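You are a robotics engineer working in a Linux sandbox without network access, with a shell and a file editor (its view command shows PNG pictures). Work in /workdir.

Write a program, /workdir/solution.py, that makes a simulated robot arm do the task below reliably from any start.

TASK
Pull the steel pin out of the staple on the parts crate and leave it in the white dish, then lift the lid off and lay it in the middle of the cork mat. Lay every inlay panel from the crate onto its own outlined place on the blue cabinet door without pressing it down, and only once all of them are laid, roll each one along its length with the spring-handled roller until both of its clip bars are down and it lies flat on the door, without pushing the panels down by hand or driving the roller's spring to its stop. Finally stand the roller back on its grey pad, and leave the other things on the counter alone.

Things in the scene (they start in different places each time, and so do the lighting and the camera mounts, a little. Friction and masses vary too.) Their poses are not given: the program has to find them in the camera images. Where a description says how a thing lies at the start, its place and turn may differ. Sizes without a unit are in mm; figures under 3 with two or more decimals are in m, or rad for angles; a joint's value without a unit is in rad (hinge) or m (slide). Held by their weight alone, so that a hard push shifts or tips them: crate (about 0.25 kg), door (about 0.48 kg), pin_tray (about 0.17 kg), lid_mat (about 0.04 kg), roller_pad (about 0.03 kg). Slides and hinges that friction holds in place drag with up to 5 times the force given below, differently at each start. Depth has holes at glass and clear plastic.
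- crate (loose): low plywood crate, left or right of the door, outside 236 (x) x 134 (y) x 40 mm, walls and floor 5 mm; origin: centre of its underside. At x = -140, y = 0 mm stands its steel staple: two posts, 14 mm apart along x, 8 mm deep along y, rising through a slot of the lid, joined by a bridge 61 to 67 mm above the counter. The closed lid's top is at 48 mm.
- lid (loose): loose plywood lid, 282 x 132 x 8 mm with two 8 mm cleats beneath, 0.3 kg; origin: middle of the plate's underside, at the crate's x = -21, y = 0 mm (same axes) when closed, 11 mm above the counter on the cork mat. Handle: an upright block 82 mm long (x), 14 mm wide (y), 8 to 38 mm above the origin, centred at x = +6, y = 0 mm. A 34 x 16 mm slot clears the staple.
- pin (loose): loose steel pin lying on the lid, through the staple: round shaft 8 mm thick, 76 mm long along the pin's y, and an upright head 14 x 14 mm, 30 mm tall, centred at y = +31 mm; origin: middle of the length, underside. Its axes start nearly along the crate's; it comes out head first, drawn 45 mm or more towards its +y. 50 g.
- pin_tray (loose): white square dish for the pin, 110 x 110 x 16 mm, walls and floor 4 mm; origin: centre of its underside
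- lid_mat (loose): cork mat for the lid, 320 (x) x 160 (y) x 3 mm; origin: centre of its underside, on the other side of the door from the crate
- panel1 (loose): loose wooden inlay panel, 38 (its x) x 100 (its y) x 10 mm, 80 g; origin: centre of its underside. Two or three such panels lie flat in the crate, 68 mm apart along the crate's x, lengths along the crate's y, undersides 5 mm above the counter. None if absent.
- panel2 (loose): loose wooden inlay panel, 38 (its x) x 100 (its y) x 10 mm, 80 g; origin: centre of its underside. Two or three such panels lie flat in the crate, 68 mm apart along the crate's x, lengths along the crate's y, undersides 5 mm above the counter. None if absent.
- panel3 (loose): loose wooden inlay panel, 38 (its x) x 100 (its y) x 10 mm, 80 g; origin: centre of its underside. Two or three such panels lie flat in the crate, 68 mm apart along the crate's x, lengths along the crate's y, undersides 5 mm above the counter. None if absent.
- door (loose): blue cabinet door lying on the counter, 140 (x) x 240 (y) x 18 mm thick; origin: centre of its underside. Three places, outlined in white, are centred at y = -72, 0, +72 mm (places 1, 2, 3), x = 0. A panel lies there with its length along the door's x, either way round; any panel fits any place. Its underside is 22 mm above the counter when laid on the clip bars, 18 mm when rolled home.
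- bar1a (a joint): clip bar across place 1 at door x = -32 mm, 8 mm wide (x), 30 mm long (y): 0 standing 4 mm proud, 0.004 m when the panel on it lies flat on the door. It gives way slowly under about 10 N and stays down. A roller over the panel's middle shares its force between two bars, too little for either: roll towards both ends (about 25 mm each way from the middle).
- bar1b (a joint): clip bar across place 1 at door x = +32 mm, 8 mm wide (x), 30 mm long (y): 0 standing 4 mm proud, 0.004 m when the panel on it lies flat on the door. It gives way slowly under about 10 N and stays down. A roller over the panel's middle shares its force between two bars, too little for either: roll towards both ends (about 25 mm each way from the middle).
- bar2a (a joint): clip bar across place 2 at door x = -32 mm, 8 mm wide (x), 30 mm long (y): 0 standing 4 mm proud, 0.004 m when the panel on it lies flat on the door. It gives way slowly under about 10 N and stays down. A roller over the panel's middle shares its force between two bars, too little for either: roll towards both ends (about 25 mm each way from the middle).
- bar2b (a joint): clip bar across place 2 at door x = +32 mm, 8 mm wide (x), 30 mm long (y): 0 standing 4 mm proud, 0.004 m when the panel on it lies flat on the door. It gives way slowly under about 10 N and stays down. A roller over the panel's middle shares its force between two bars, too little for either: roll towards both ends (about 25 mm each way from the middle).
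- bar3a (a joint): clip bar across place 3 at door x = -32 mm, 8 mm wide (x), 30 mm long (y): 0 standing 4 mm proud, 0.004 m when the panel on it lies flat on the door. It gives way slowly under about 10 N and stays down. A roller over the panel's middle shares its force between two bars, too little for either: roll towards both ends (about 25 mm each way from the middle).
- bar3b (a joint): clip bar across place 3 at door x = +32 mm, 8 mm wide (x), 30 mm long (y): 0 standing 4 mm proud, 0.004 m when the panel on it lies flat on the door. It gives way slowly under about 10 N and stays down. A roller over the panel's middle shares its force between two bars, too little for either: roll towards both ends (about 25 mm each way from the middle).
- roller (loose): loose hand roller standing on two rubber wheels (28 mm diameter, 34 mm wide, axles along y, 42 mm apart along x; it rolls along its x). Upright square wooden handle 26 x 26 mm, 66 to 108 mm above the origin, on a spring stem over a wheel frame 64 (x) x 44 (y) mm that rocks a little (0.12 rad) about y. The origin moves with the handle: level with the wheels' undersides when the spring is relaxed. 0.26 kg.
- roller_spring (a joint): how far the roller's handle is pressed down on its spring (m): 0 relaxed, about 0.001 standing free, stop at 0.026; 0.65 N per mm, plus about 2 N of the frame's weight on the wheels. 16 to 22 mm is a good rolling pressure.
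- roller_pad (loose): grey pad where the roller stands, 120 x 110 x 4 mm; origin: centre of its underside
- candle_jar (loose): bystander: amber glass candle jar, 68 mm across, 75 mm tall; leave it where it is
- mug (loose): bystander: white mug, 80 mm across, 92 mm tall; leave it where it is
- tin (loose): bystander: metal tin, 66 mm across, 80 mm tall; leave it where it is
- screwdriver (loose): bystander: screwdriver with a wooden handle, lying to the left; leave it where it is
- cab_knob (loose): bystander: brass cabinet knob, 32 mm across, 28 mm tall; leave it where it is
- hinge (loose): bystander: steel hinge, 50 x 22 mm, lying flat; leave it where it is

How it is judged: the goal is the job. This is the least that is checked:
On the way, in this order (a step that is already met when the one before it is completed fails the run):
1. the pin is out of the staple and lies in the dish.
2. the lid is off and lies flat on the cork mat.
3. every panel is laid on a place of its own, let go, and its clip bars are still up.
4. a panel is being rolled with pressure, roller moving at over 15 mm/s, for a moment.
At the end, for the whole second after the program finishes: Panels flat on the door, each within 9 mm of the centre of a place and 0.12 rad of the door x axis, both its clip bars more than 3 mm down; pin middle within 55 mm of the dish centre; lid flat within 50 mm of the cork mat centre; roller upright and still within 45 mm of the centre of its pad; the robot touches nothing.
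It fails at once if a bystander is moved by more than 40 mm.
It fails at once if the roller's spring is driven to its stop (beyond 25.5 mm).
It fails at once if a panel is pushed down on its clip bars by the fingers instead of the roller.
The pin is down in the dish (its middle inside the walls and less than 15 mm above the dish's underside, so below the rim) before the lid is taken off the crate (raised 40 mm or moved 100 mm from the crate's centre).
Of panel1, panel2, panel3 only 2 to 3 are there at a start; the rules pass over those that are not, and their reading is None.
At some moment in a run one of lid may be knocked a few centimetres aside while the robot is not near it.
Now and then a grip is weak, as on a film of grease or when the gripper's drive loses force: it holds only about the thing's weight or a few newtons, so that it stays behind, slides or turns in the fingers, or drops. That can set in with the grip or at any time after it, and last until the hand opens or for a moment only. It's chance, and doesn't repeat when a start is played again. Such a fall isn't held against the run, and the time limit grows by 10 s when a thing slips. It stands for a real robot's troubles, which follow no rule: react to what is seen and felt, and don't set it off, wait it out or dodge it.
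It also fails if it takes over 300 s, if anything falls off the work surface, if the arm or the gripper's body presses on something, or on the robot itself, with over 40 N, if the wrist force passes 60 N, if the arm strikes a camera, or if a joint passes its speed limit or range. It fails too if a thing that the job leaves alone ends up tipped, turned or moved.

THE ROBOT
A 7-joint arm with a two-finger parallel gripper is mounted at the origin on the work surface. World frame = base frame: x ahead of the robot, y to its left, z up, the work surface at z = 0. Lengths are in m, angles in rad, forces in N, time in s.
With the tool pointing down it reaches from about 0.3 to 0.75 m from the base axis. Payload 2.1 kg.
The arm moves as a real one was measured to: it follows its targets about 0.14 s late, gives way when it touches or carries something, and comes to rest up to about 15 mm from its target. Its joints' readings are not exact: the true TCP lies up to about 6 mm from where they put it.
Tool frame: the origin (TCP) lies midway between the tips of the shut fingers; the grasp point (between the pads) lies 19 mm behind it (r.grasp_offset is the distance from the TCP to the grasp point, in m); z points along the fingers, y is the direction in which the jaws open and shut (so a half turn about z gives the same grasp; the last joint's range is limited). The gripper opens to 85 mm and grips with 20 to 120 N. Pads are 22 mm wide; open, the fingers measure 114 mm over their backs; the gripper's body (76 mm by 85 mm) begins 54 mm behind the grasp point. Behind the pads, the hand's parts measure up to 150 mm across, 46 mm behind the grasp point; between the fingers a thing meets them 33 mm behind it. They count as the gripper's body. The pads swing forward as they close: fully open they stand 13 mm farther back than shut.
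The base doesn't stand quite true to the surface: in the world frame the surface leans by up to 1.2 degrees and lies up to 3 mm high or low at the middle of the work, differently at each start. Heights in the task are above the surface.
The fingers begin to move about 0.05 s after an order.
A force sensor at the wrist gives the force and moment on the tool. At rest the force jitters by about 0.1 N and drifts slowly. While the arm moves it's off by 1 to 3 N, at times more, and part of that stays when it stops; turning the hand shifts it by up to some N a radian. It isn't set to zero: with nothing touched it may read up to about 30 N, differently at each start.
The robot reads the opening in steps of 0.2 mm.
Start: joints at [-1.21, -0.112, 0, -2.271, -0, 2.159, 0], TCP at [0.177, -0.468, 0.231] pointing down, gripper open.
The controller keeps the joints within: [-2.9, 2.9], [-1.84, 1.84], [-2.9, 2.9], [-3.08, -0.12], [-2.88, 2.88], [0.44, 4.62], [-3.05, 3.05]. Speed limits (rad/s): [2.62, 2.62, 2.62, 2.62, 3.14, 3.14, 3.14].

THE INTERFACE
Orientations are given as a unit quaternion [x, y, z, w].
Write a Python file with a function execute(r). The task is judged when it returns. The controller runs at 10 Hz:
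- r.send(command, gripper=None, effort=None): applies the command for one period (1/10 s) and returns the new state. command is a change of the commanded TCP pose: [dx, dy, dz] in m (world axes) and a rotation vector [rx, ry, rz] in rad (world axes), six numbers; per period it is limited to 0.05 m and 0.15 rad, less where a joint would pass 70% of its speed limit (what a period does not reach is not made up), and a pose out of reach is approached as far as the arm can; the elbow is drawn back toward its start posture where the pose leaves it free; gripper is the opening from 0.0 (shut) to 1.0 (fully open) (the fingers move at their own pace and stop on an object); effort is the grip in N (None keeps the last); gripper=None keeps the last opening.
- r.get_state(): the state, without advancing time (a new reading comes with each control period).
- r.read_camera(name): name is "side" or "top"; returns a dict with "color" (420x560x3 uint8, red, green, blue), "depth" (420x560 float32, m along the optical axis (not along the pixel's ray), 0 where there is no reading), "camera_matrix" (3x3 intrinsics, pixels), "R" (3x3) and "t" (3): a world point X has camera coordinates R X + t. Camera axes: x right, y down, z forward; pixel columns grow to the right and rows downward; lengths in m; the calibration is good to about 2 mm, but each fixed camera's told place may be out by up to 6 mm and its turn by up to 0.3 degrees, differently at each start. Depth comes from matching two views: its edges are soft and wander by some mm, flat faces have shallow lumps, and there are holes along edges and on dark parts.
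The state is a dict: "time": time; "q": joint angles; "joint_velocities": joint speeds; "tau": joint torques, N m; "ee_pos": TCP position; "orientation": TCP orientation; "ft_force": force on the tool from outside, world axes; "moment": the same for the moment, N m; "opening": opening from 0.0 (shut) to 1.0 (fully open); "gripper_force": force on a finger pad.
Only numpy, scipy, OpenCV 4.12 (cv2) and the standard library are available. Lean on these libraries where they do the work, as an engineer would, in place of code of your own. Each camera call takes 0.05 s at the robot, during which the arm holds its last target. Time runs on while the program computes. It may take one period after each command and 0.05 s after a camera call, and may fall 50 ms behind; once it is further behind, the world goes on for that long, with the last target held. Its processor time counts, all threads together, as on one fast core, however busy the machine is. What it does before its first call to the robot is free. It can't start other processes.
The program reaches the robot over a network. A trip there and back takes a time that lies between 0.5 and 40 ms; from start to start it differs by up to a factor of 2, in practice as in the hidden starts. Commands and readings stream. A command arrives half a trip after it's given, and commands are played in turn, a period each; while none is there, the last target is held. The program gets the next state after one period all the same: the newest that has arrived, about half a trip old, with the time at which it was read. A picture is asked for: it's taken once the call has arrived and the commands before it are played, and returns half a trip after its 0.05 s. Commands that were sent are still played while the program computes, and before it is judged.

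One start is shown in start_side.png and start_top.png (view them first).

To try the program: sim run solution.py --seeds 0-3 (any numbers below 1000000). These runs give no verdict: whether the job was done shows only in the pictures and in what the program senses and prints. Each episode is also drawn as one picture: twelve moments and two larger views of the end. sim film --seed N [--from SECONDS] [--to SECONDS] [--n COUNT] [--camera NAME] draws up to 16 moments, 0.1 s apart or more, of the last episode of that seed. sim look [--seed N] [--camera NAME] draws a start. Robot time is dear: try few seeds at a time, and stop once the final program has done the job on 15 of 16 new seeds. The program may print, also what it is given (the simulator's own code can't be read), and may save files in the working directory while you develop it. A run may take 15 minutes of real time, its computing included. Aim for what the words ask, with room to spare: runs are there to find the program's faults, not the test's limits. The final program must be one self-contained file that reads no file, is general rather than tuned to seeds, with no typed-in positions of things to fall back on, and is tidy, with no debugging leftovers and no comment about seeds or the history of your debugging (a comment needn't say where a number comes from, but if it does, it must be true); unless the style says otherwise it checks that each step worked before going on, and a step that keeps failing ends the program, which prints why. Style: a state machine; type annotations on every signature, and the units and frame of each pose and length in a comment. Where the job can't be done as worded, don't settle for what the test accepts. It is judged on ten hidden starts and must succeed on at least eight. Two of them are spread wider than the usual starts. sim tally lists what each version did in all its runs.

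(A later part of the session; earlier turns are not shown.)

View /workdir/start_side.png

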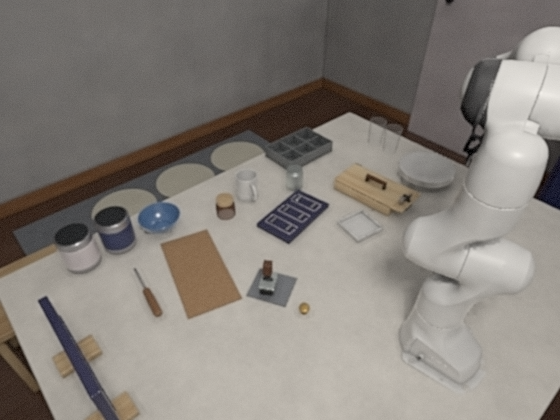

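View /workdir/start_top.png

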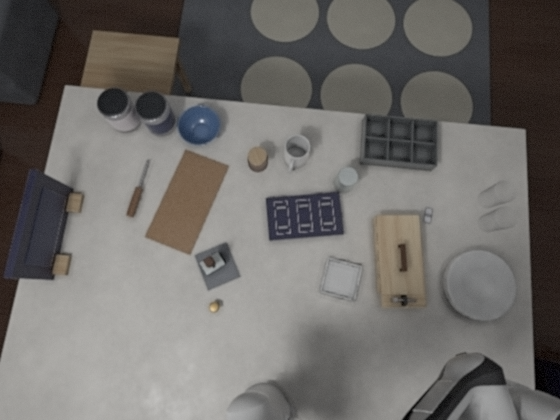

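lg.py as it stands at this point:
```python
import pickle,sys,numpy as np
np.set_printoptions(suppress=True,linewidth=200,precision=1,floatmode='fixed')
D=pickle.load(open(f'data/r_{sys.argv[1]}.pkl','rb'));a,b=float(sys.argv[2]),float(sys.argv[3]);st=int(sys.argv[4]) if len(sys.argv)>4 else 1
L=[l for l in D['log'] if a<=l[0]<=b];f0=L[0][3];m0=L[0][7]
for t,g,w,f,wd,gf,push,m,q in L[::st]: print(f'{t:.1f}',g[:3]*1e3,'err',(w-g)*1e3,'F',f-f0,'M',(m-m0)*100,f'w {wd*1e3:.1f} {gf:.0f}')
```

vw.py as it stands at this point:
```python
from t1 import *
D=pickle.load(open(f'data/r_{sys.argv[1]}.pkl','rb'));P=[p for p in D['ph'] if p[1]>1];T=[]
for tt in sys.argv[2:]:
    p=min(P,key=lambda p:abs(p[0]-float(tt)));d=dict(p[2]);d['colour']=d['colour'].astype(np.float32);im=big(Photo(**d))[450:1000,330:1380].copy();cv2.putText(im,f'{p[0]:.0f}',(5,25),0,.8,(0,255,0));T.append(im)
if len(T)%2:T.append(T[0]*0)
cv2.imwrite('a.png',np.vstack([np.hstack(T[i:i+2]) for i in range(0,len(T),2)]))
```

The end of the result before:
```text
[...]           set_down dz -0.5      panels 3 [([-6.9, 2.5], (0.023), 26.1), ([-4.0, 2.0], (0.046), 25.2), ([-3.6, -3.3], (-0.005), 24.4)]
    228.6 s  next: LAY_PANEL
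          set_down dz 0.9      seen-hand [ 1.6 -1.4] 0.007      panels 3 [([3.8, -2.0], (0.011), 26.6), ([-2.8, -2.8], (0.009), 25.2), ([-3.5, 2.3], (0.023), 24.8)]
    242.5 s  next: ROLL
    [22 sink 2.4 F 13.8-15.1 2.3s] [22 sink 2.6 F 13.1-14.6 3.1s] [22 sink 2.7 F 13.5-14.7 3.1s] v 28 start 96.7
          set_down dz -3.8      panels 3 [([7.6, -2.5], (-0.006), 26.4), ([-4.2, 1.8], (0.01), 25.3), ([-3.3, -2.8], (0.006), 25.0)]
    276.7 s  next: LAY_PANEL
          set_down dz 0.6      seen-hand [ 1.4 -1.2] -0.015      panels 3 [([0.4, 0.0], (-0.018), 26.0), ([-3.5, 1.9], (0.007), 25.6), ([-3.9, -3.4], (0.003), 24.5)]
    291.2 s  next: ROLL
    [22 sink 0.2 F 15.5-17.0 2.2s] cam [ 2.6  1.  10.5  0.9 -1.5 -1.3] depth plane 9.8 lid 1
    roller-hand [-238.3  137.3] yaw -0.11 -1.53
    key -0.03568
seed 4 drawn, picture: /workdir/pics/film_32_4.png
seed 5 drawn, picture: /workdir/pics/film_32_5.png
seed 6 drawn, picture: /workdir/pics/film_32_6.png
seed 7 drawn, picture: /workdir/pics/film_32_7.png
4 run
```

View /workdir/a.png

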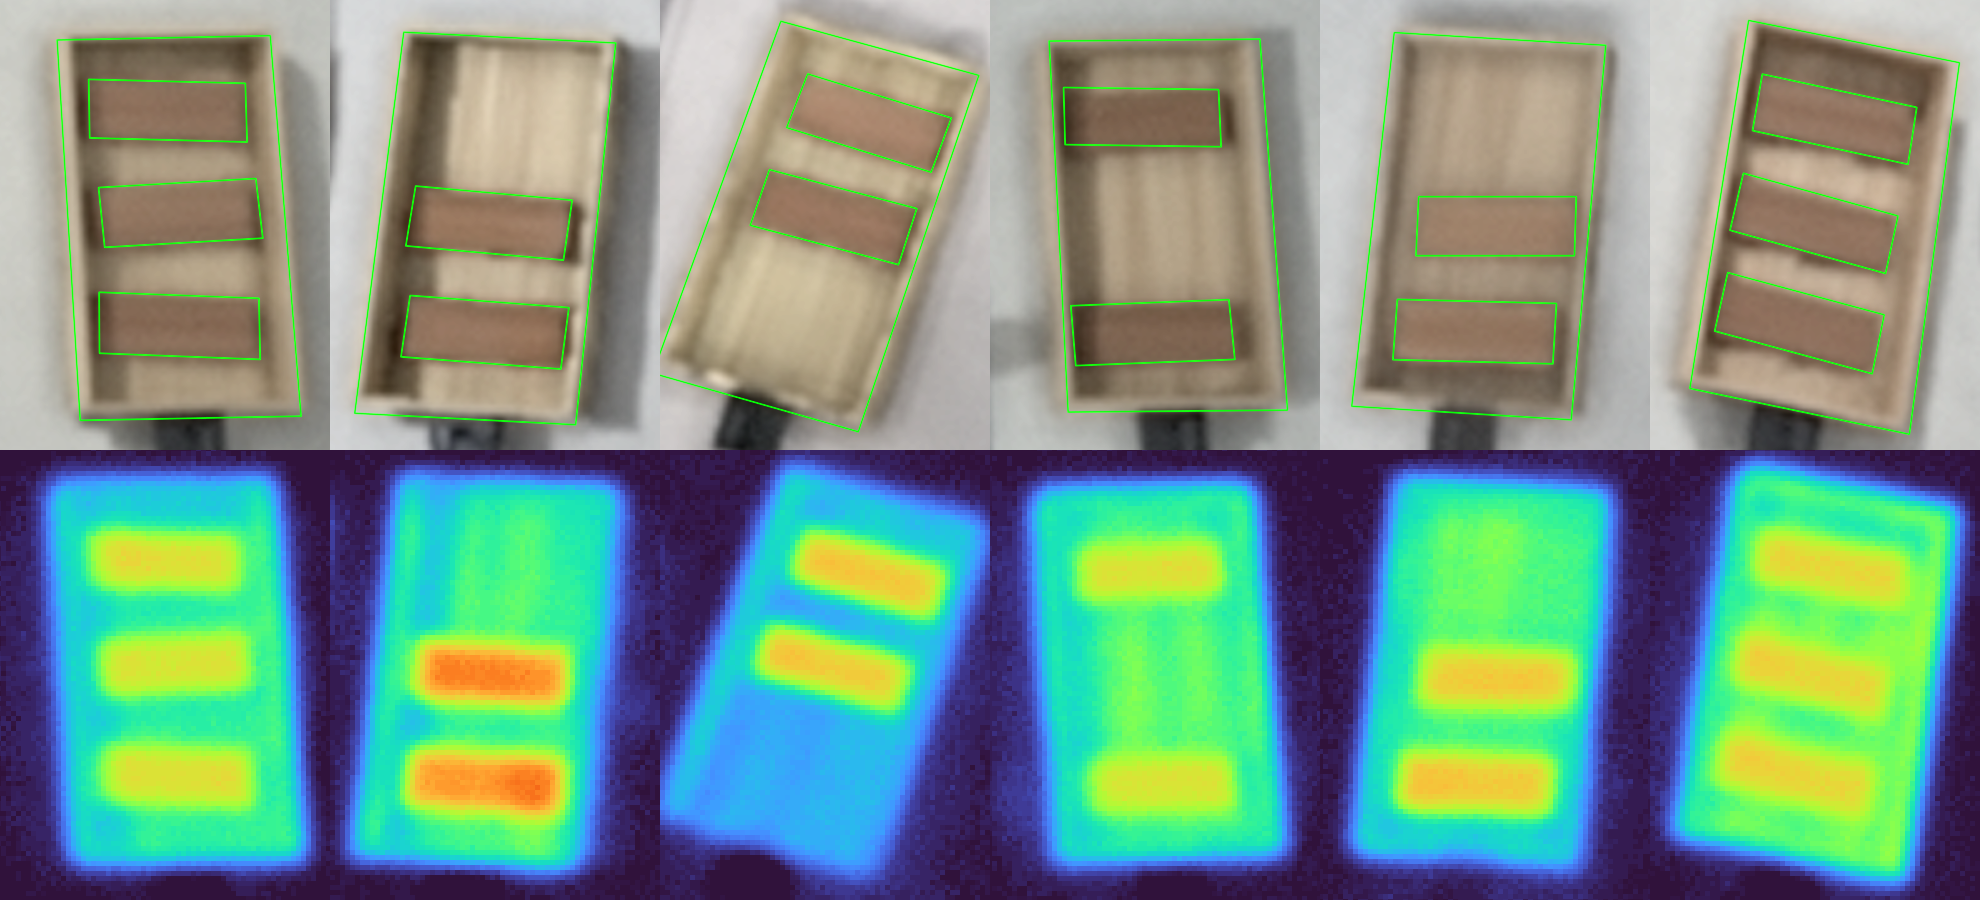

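```bash
cd /workdir; python3 lg.py 0.06712 233 252 2 | cut -c1-110; python3 vw.py 0.06712 163 211 225 274
```

View /workdir/a.png

```text
233.1 [587.4 -72.1 117.0] err [-38.0 -12.0   1.4   6.3] F [0.0 0.0 0.0] M [0.0 0.0 0.0] w 24.8 98
233.3 [623.6 -54.8 117.0] err [-34.4 -10.0   0.1   6.3] F [ 0.1 -0.2  2.4] M [ 2.2 -4.0 -0.0] w 24.8 98
233.5 [649.5 -42.4 117.0] err [-25.7  -5.7  -1.6   5.3] F [0.1 0.7 0.7] M [ 3.4 -5.3  0.1] w 24.8 98
233.7 [659.4 -37.7 117.0] err [-11.3   1.2  -3.6   3.5] F [0.4 1.5 2.4] M [  5.9 -11.0  -0.5] w 24.8 98
233.9 [659.4 -37.7 117.0] err [-1.4  4.6 -5.7  2.4] F [0.5 1.5 1.3] M [ 3.6 -5.4 -2.0] w 24.8 98
234.1 [659.4 -37.7 117.0] err [ 0.3  1.0 -4.5 -2.0] F [-0.0  0.7  1.6] M [ 1.5 -0.3  1.0] w 24.8 98
234.3 [659.4 -37.7 117.0] err [ 2.0 -1.8 -2.5 -5.3] F [0.5 0.6 1.4] M [-1.4 -0.2  0.3] w 24.8 98
234.5 [659.4 -37.7 117.0] err [ 2.5 -1.7 -1.2 -4.4] F [0.4 0.6 1.9] M [1.4 1.3 0.3] w 24.8 98
234.7 [659.4 -37.7 117.0] err [ 2.4 -0.5  0.3 -1.9] F [0.2 0.5 1.7] M [ 1.2  0.3 -0.3] w 24.8 98
234.9 [659.4 -37.7 117.0] err [ 1.0 -0.3  0.5 -0.9] F [-0.1  0.7  1.5] M [ 2.8  0.3 -0.5] w 24.8 98
235.1 [659.4 -37.7 117.0] err [ 0.5 -0.8  0.4 -1.2] F [0.2 0.6 1.5] M [ 4.0 -0.7  1.1] w 24.8 98
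235.3 [659.4 -37.7 113.0] err [-0.1 -1.2  3.7 -1.3] F [0.4 0.6 1.9] M [ 3.0 -2.9 -0.7] w 24.8 98
235.5 [659.4 -37.7 109.0] err [-1.9 -1.6  4.7 -1.9] F [0.4 0.8 1.7] M [3.4 1.7 0.0] w 24.8 98
235.7 [659.4 -37.7 105.0] err [-2.8 -1.9  5.2 -2.4] F [0.5 0.7 1.4] M [ 3.0 -2.7  1.0] w 24.8 98
235.9 [659.4 -37.7 101.0] err [-3.5 -1.8  3.9 -3.2] F [0.0 0.9 1.3] M [ 4.1 -2.4 -0.1] w 24.8 98
236.1 [659.4 -37.7  97.0] err [-2.3 -1.3  2.8 -5.4] F [-0.6  0.3  3.2] M [-2.5 23.2  1.4] w 24.8 98
236.3 [659.4 -37.7  93.0] err [-1.0 -1.3  6.2 -5.1] F [-0.5  0.1  4.1] M [-7.5 22.8  1.2] w 24.8 98
236.5 [659.4 -37.7  89.0] err [ 0.5 -1.2  8.5 -4.5] F [-0.3  0.4  5.5] M [-11.3  26.9   0.0] w 24.8 98
236.7 [659.4 -37.7  85.0] err [ 2.5 -1.2  9.5 -3.9] F [-0.5 -0.1  7.3] M [-14.3  28.4  -0.9] w 24.8 99
236.9 [659.4 -37.7  94.5] err [ 3.5 -1.3 -2.1 -4.0] F [-0.6  0.3  8.5] M [-11.1  27.6  -1.4] w 24.8 99
237.1 [659.4 -37.7  94.5] err [ 3.8 -1.3 -2.0 -4.5] F [-0.7 -0.1  8.4] M [-11.0  27.9  -0.0] w 24.8 99
237.3 [659.4 -37.7  89.2] err [ 3.7 -1.4  3.2 -5.2] F [-0.6  0.1  8.6] M [-10.1  18.9  -0.1] w 24.8 99
237.5 [659.4 -37.7  85.1] err [ 3.6 -1.5  3.8 -5.3] F [ 0.6 -0.1 11.4] M [-17.5 -16.8   0.3] w 24.8 99
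237.7 [659.4 -37.7  82.2] err [ 3.7 -1.5  0.5 -5.1] F [ 0.7 -0.9 14.4] M [-18.6 -19.2  -0.8] w 24.8 99
237.9 [659.4 -37.7  80.4] err [ 3.7 -1.5  0.3 -5.1] F [ 1.5 -0.4 15.7] M [-24.0 -33.5  -1.0] w 24.8 99
238.1 [659.4 -37.7  79.8] err [ 2.9 -1.4  0.2 -4.7] F [ 1.5 -1.2 16.0] M [-34.6 -34.1  -1.6] w 24.8 99
238.3 [665.4 -37.9  79.8] err [-3.3 -1.1 -0.3 -4.2] F [ 0.3 -1.1 16.5] M [-34.7  -9.2  -2.3] w 24.8 100
238.5 [671.4 -38.1  79.8] err [-8.2 -1.0 -1.4 -4.1] F [-1.4 -0.9 17.1] M [-31.1  44.9   0.9] w 24.8 100
238.7 [677.4 -38.3  79.8] err [-9.6 -0.9 -1.3 -4.1] F [-1.0 -0.2 17.3] M [-30.6  47.5   0.5] w 24.8 100
238.9 [679.4 -38.4  79.8] err [-6.1 -1.1 -1.4 -4.3] F [-1.1 -1.0 17.3] M [-36.7  39.3   1.8] w 24.8 100
239.1 [681.4 -38.5  79.8] err [-7.2 -1.0 -1.4 -4.3] F [-1.1 -1.2 17.0] M [-43.9  40.9   3.4] w 24.8 100
239.3 [684.5 -38.6  79.8] err [-7.3 -1.0 -0.7 -4.3] F [-1.3 -1.4 16.6] M [-44.1  42.4   1.8] w 24.8 100
239.5 [683.4 -38.5  79.8] err [-4.1 -1.0 -0.8 -4.3] F [-0.9 -1.3 16.7] M [-50.0  36.2   1.2] w 24.8 100
239.7 [684.8 -38.6  79.8] err [-5.6 -1.0 -0.8 -4.2] F [-0.8 -1.4 16.6] M [-51.7  30.3   2.4] w 24.8 100
239.9 [686.2 -38.6  79.8] err [-5.7 -1.0 -0.5 -4.4] F [-0.8 -1.1 16.3] M [-54.1  40.7   1.5] w 24.8 100
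240.1 [685.1 -38.6  79.8] err [-3.6 -1.0 -0.8 -4.5] F [-0.9 -1.4 16.5] M [-60.7  35.3   1.9] w 24.8 100
240.3 [685.1 -38.6  79.8] err [-3.6 -1.0 -0.8 -4.4] F [-0.6 -1.6 16.6] M [-64.2  32.8   1.9] w 24.8 100
240.5 [682.1 -38.5  79.8] err [-0.6 -1.1 -0.8 -4.4] F [-0.8 -1.8 16.4] M [-67.6  36.9   1.9] w 24.8 100
240.7 [676.1 -38.3  79.8] err [ 5.6 -1.3 -2.0 -4.7] F [ 0.3 -2.2 17.3] M [-71.7   6.5   1.2] w 24.8 100
240.9 [670.1 -38.0  79.8] err [10.7 -1.4 -1.0 -4.3] F [ 1.5 -2.5 16.5] M [-77.6 -40.8   1.0] w 24.8 100
241.1 [664.1 -37.8  79.8] err [11.4 -1.5 -0.3 -3.1] F [ 1.6 -1.9 16.2] M [-78.2 -39.0  -2.3] w 24.8 100
241.3 [658.1 -37.6  79.8] err [11.4 -1.5 -0.3 -3.2] F [ 2.1 -1.8 16.0] M [-83.3 -41.3  -3.7] w 24.8 100
241.5 [652.1 -37.4  79.8] err [11.7 -1.5 -0.4 -3.3] F [ 1.3 -2.7 16.4] M [-86.9 -38.3  -1.1] w 24.8 100
241.7 [646.1 -37.2  79.8] err [12.3 -1.5 -0.8 -3.5] F [ 2.2 -2.7 16.7] M [-90.4 -39.6  -2.3] w 24.8 100
241.9 [640.6 -37.0  79.8] err [11.8 -1.4 -0.5 -3.7] F [ 1.7 -2.2 16.2] M [-94.2 -40.2  -3.2] w 24.8 100
242.1 [638.2 -36.9  79.8] err [ 8.7 -1.3 -0.3 -3.9] F [ 1.4 -2.7 16.2] M [-96.4 -35.5  -2.4] w 24.8 100
242.3 [637.1 -36.8  79.8] err [ 6.6 -1.2 -0.2 -4.2] F [ 1.5 -2.7 16.1] M [-99.7 -32.4  -2.2] w 24.8 100
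242.5 [635.1 -36.8  79.8] err [ 7.1 -1.2 -0.3 -4.0] F [ 1.6 -3.0 16.6] M [-99.1 -33.6  -2.7] w 24.8 100
242.7 [633.5 -36.7  79.8] err [ 7.0 -1.1 -0.4 -3.8] F [ 1.4 -3.0 16.3] M [-102.2  -32.8   -2.0] w 24.8 100
242.9 [633.5 -36.7  79.8] err [ 5.4 -1.0 -0.3 -3.9] F [ 1.4 -2.8 16.2] M [-101.7  -28.8   -1.8] w 24.8 100
243.1 [633.5 -36.7  79.8] err [ 4.8 -1.0 -0.3 -3.9] F [ 1.3 -2.9 16.3] M [-105.7  -27.4   -2.1] w 24.8 100
243.3 [632.6 -36.7  79.8] err [ 5.5 -1.0 -0.4 -3.9] F [ 1.3 -2.8 16.2] M [-107.7  -29.9   -1.3] w 24.8 100
243.5 [632.2 -36.7  79.8] err [ 5.4 -1.0 -0.4 -3.9] F [ 1.6 -3.0 16.1] M [-108.9  -30.1   -2.4] w 24.8 100
243.7 [638.2 -36.9  79.8] err [-0.9 -0.8 -0.0 -3.9] F [ 1.1 -2.9 15.9] M [-102.5  -25.8   -2.1] w 24.8 100
243.9 [644.2 -37.1  79.8] err [-6.4 -0.5  1.0 -3.8] F [-0.6 -2.7 15.5] M [-102.4   32.8    2.5] w 24.8 100
244.1 [650.2 -37.3  79.8] err [-9.4  0.1  0.0 -3.0] F [-1.7 -2.7 15.7] M [-99.7  49.1   2.7] w 24.8 100
244.3 [656.2 -37.5  79.8] err [-10.0   0.2  -0.3  -2.7] F [-1.6 -2.4 15.6] M [-94.8  50.2   1.5] w 24.8 100
244.5 [662.2 -37.8  79.8] err [-9.9  0.2 -0.2 -2.5] F [-1.4 -2.3 16.6] M [-96.1  50.6   0.5] w 24.8 100
244.7 [668.2 -38.0  79.8] err [-10.5   0.3   0.1  -2.4] F [-0.8 -2.7 15.2] M [-97.9  48.8   1.3] w 24.8 100
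244.9 [674.2 -38.2  79.8] err [-10.8   0.3   0.3  -2.1] F [-1.2 -2.9 16.3] M [-102.0   48.4    2.1] w 24.8 100
245.1 [678.4 -38.3  79.8] err [-9.1  0.3 -0.0 -1.9] F [-1.4 -2.8 16.3] M [-101.3   47.7    2.3] w 24.8 100
245.3 [679.8 -38.4  79.8] err [-6.1  0.1 -0.2 -1.7] F [-1.1 -2.8 16.1] M [-100.7   43.6    2.2] w 24.8 100
245.5 [681.4 -38.5  79.8] err [-5.7  0.1 -0.2 -1.7] F [-1.0 -3.2 15.7] M [-101.9   41.9    2.7] w 24.8 100
245.7 [683.5 -38.5  79.8] err [-6.2  0.2 -0.1 -1.6] F [-1.2 -2.7 15.9] M [-102.0   42.9    2.2] w 24.8 100
245.9 [684.2 -38.6  79.8] err [-5.0  0.1 -0.2 -1.5] F [-1.0 -3.1 16.2] M [-101.7   41.4    1.3] w 24.8 100
246.1 [684.2 -38.6  79.8] err [-4.1  0.1 -0.3 -1.4] F [-1.1 -2.9 16.1] M [-100.5   41.4    1.7] w 24.8 100
246.3 [685.0 -38.6  79.8] err [-4.6  0.1 -0.2 -1.4] F [-1.2 -2.8 16.1] M [-102.3   41.8    3.5] w 24.8 100
246.5 [685.8 -38.6  79.8] err [-4.9  0.2 -0.2 -1.3] F [-0.9 -2.6 16.3] M [-101.3   41.2    1.8] w 24.8 100
246.7 [682.8 -38.5  79.8] err [-1.3  0.0 -0.2 -1.3] F [-1.0 -3.0 16.0] M [-103.9   36.6    1.9] w 24.8 100
246.9 [676.8 -38.3  79.8] err [ 4.8 -0.2 -1.5 -1.3] F [-0.5 -3.3 17.1] M [-104.7   12.3    1.3] w 24.8 100
247.1 [670.8 -38.1  79.8] err [10.0 -0.3 -0.9 -1.2] F [ 1.1 -2.9 16.8] M [-106.6  -36.6   -1.2] w 24.8 100
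247.3 [664.8 -37.9  79.8] err [11.1 -0.4 -0.0 -1.2] F [ 1.8 -3.3 15.9] M [-104.6  -38.5   -2.2] w 24.8 100
247.5 [661.7 -37.7  79.8] err [ 8.8 -0.3 -0.0 -1.3] F [ 1.9 -2.2 15.9] M [-105.2  -37.3   -2.4] w 24.8 100
247.7 [660.4 -37.7  79.8] err [ 6.8 -0.2  0.0 -1.3] F [ 1.7 -2.7 16.1] M [-104.5  -32.9   -1.5] w 24.8 100
247.9 [658.4 -37.6  79.8] err [ 6.7 -0.2 -0.1 -1.4] F [ 0.9 -2.5 16.3] M [-104.3  -33.5   -1.3] w 24.8 100
248.1 [657.8 -37.6  79.8] err [ 5.4 -0.2 -0.1 -1.8] F [ 1.3 -3.2 16.3] M [-105.3  -31.2   -1.9] w 24.8 100
248.3 [657.8 -37.6  79.8] err [ 4.4 -0.1 -0.1 -2.0] F [ 1.4 -3.1 16.1] M [-106.9  -30.0   -0.9] w 24.8 100
248.5 [657.4 -37.6  83.7] err [ 4.7 -0.1 -3.7 -2.1] F [ 1.2 -2.9 15.2] M [-103.5  -24.5   -1.2] w 24.8 100
248.7 [657.4 -37.6  90.3] err [ 4.4  0.1 -3.4 -2.7] F [ 0.8 -1.6 11.7] M [-71.4 -24.1   1.0] w 24.8 99
248.9 [657.4 -37.6  95.2] err [ 1.5  2.1 -0.7 -4.4] F [ 0.6 -0.2  6.9] M [-31.5 -21.4   0.6] w 24.8 99
249.1 [657.4 -37.6  98.5] err [-1.6  4.2 -0.6 -2.9] F [1.1 0.4 4.7] M [-13.5 -17.7  -1.7] w 24.8 98
249.3 [657.4 -37.6 100.1] err [-3.1  4.8 -0.5 -2.2] F [1.1 0.6 3.9] M [ -3.9 -20.9   0.6] w 24.8 98
249.5 [657.4 -37.6 102.9] err [-4.8  4.9 -3.1 -1.5] F [0.5 0.6 2.2] M [  0.7 -14.7  -0.0] w 24.8 98
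249.7 [657.4 -37.6 114.4] err [ -4.8   4.1 -12.7  -1.2] F [0.4 0.7 1.0] M [ 1.0 -2.8 -0.1] w 24.8 98
249.9 [657.1 -35.1 117.0] err [-1.1 -0.5 -6.0 -2.3] F [0.4 0.9 2.5] M [-0.2 -3.4  0.0] w 24.8 98
250.1 [655.6 -18.5 117.0] err [  2.7 -14.4   1.0  -3.2] F [-0.6 -0.9  1.2] M [-11.3  -3.0  -0.0] w 24.8 98
250.3 [653.3   5.3 117.0] err [  2.7 -18.9   1.4   1.2] F [0.1 0.3 2.5] M [-3.7 -0.5 -0.4] w 24.8 98
250.5 [651.3  26.6 117.0] err [  1.9 -11.6   0.1   3.4] F [-1.0 -0.0  2.9] M [6.4 1.4 0.3] w 24.8 98
250.7 [650.4  35.9 117.0] err [ 0.4 -0.1  0.2  6.7] F [-0.0  1.2  1.6] M [ 8.2  1.1 -1.3] w 24.8 98
250.9 [650.4  35.9 117.0] err [-0.6  5.0  0.5  8.0] F [0.2 0.6 1.5] M [ 0.3  0.6 -0.8] w 24.8 98
251.1 [650.4  35.9 117.0] err [-0.7  2.2  0.5  4.2] F [-0.1  0.5  1.6] M [ 0.8  0.2 -1.1] w 24.8 98
251.3 [650.4  35.9 117.0] err [-0.6 -0.2  0.5  1.1] F [0.4 0.6 1.7] M [ 0.5 -0.2  0.8] w 24.8 98
251.5 [650.4  35.9 117.0] err [-0.6 -0.5  0.5  1.1] F [0.2 0.8 1.6] M [ 1.8 -0.3  1.8] w 24.8 98
251.7 [650.4  35.9 117.0] err [-0.6 -0.5  0.5  1.0] F [0.1 1.0 1.4] M [2.2 0.4 0.1] w 24.8 98
251.9 [650.4  35.9 113.0] err [-1.0 -0.7  4.1  0.8] F [0.0 0.6 1.6] M [ 1.9 -1.5  1.1] w 24.8 98
```

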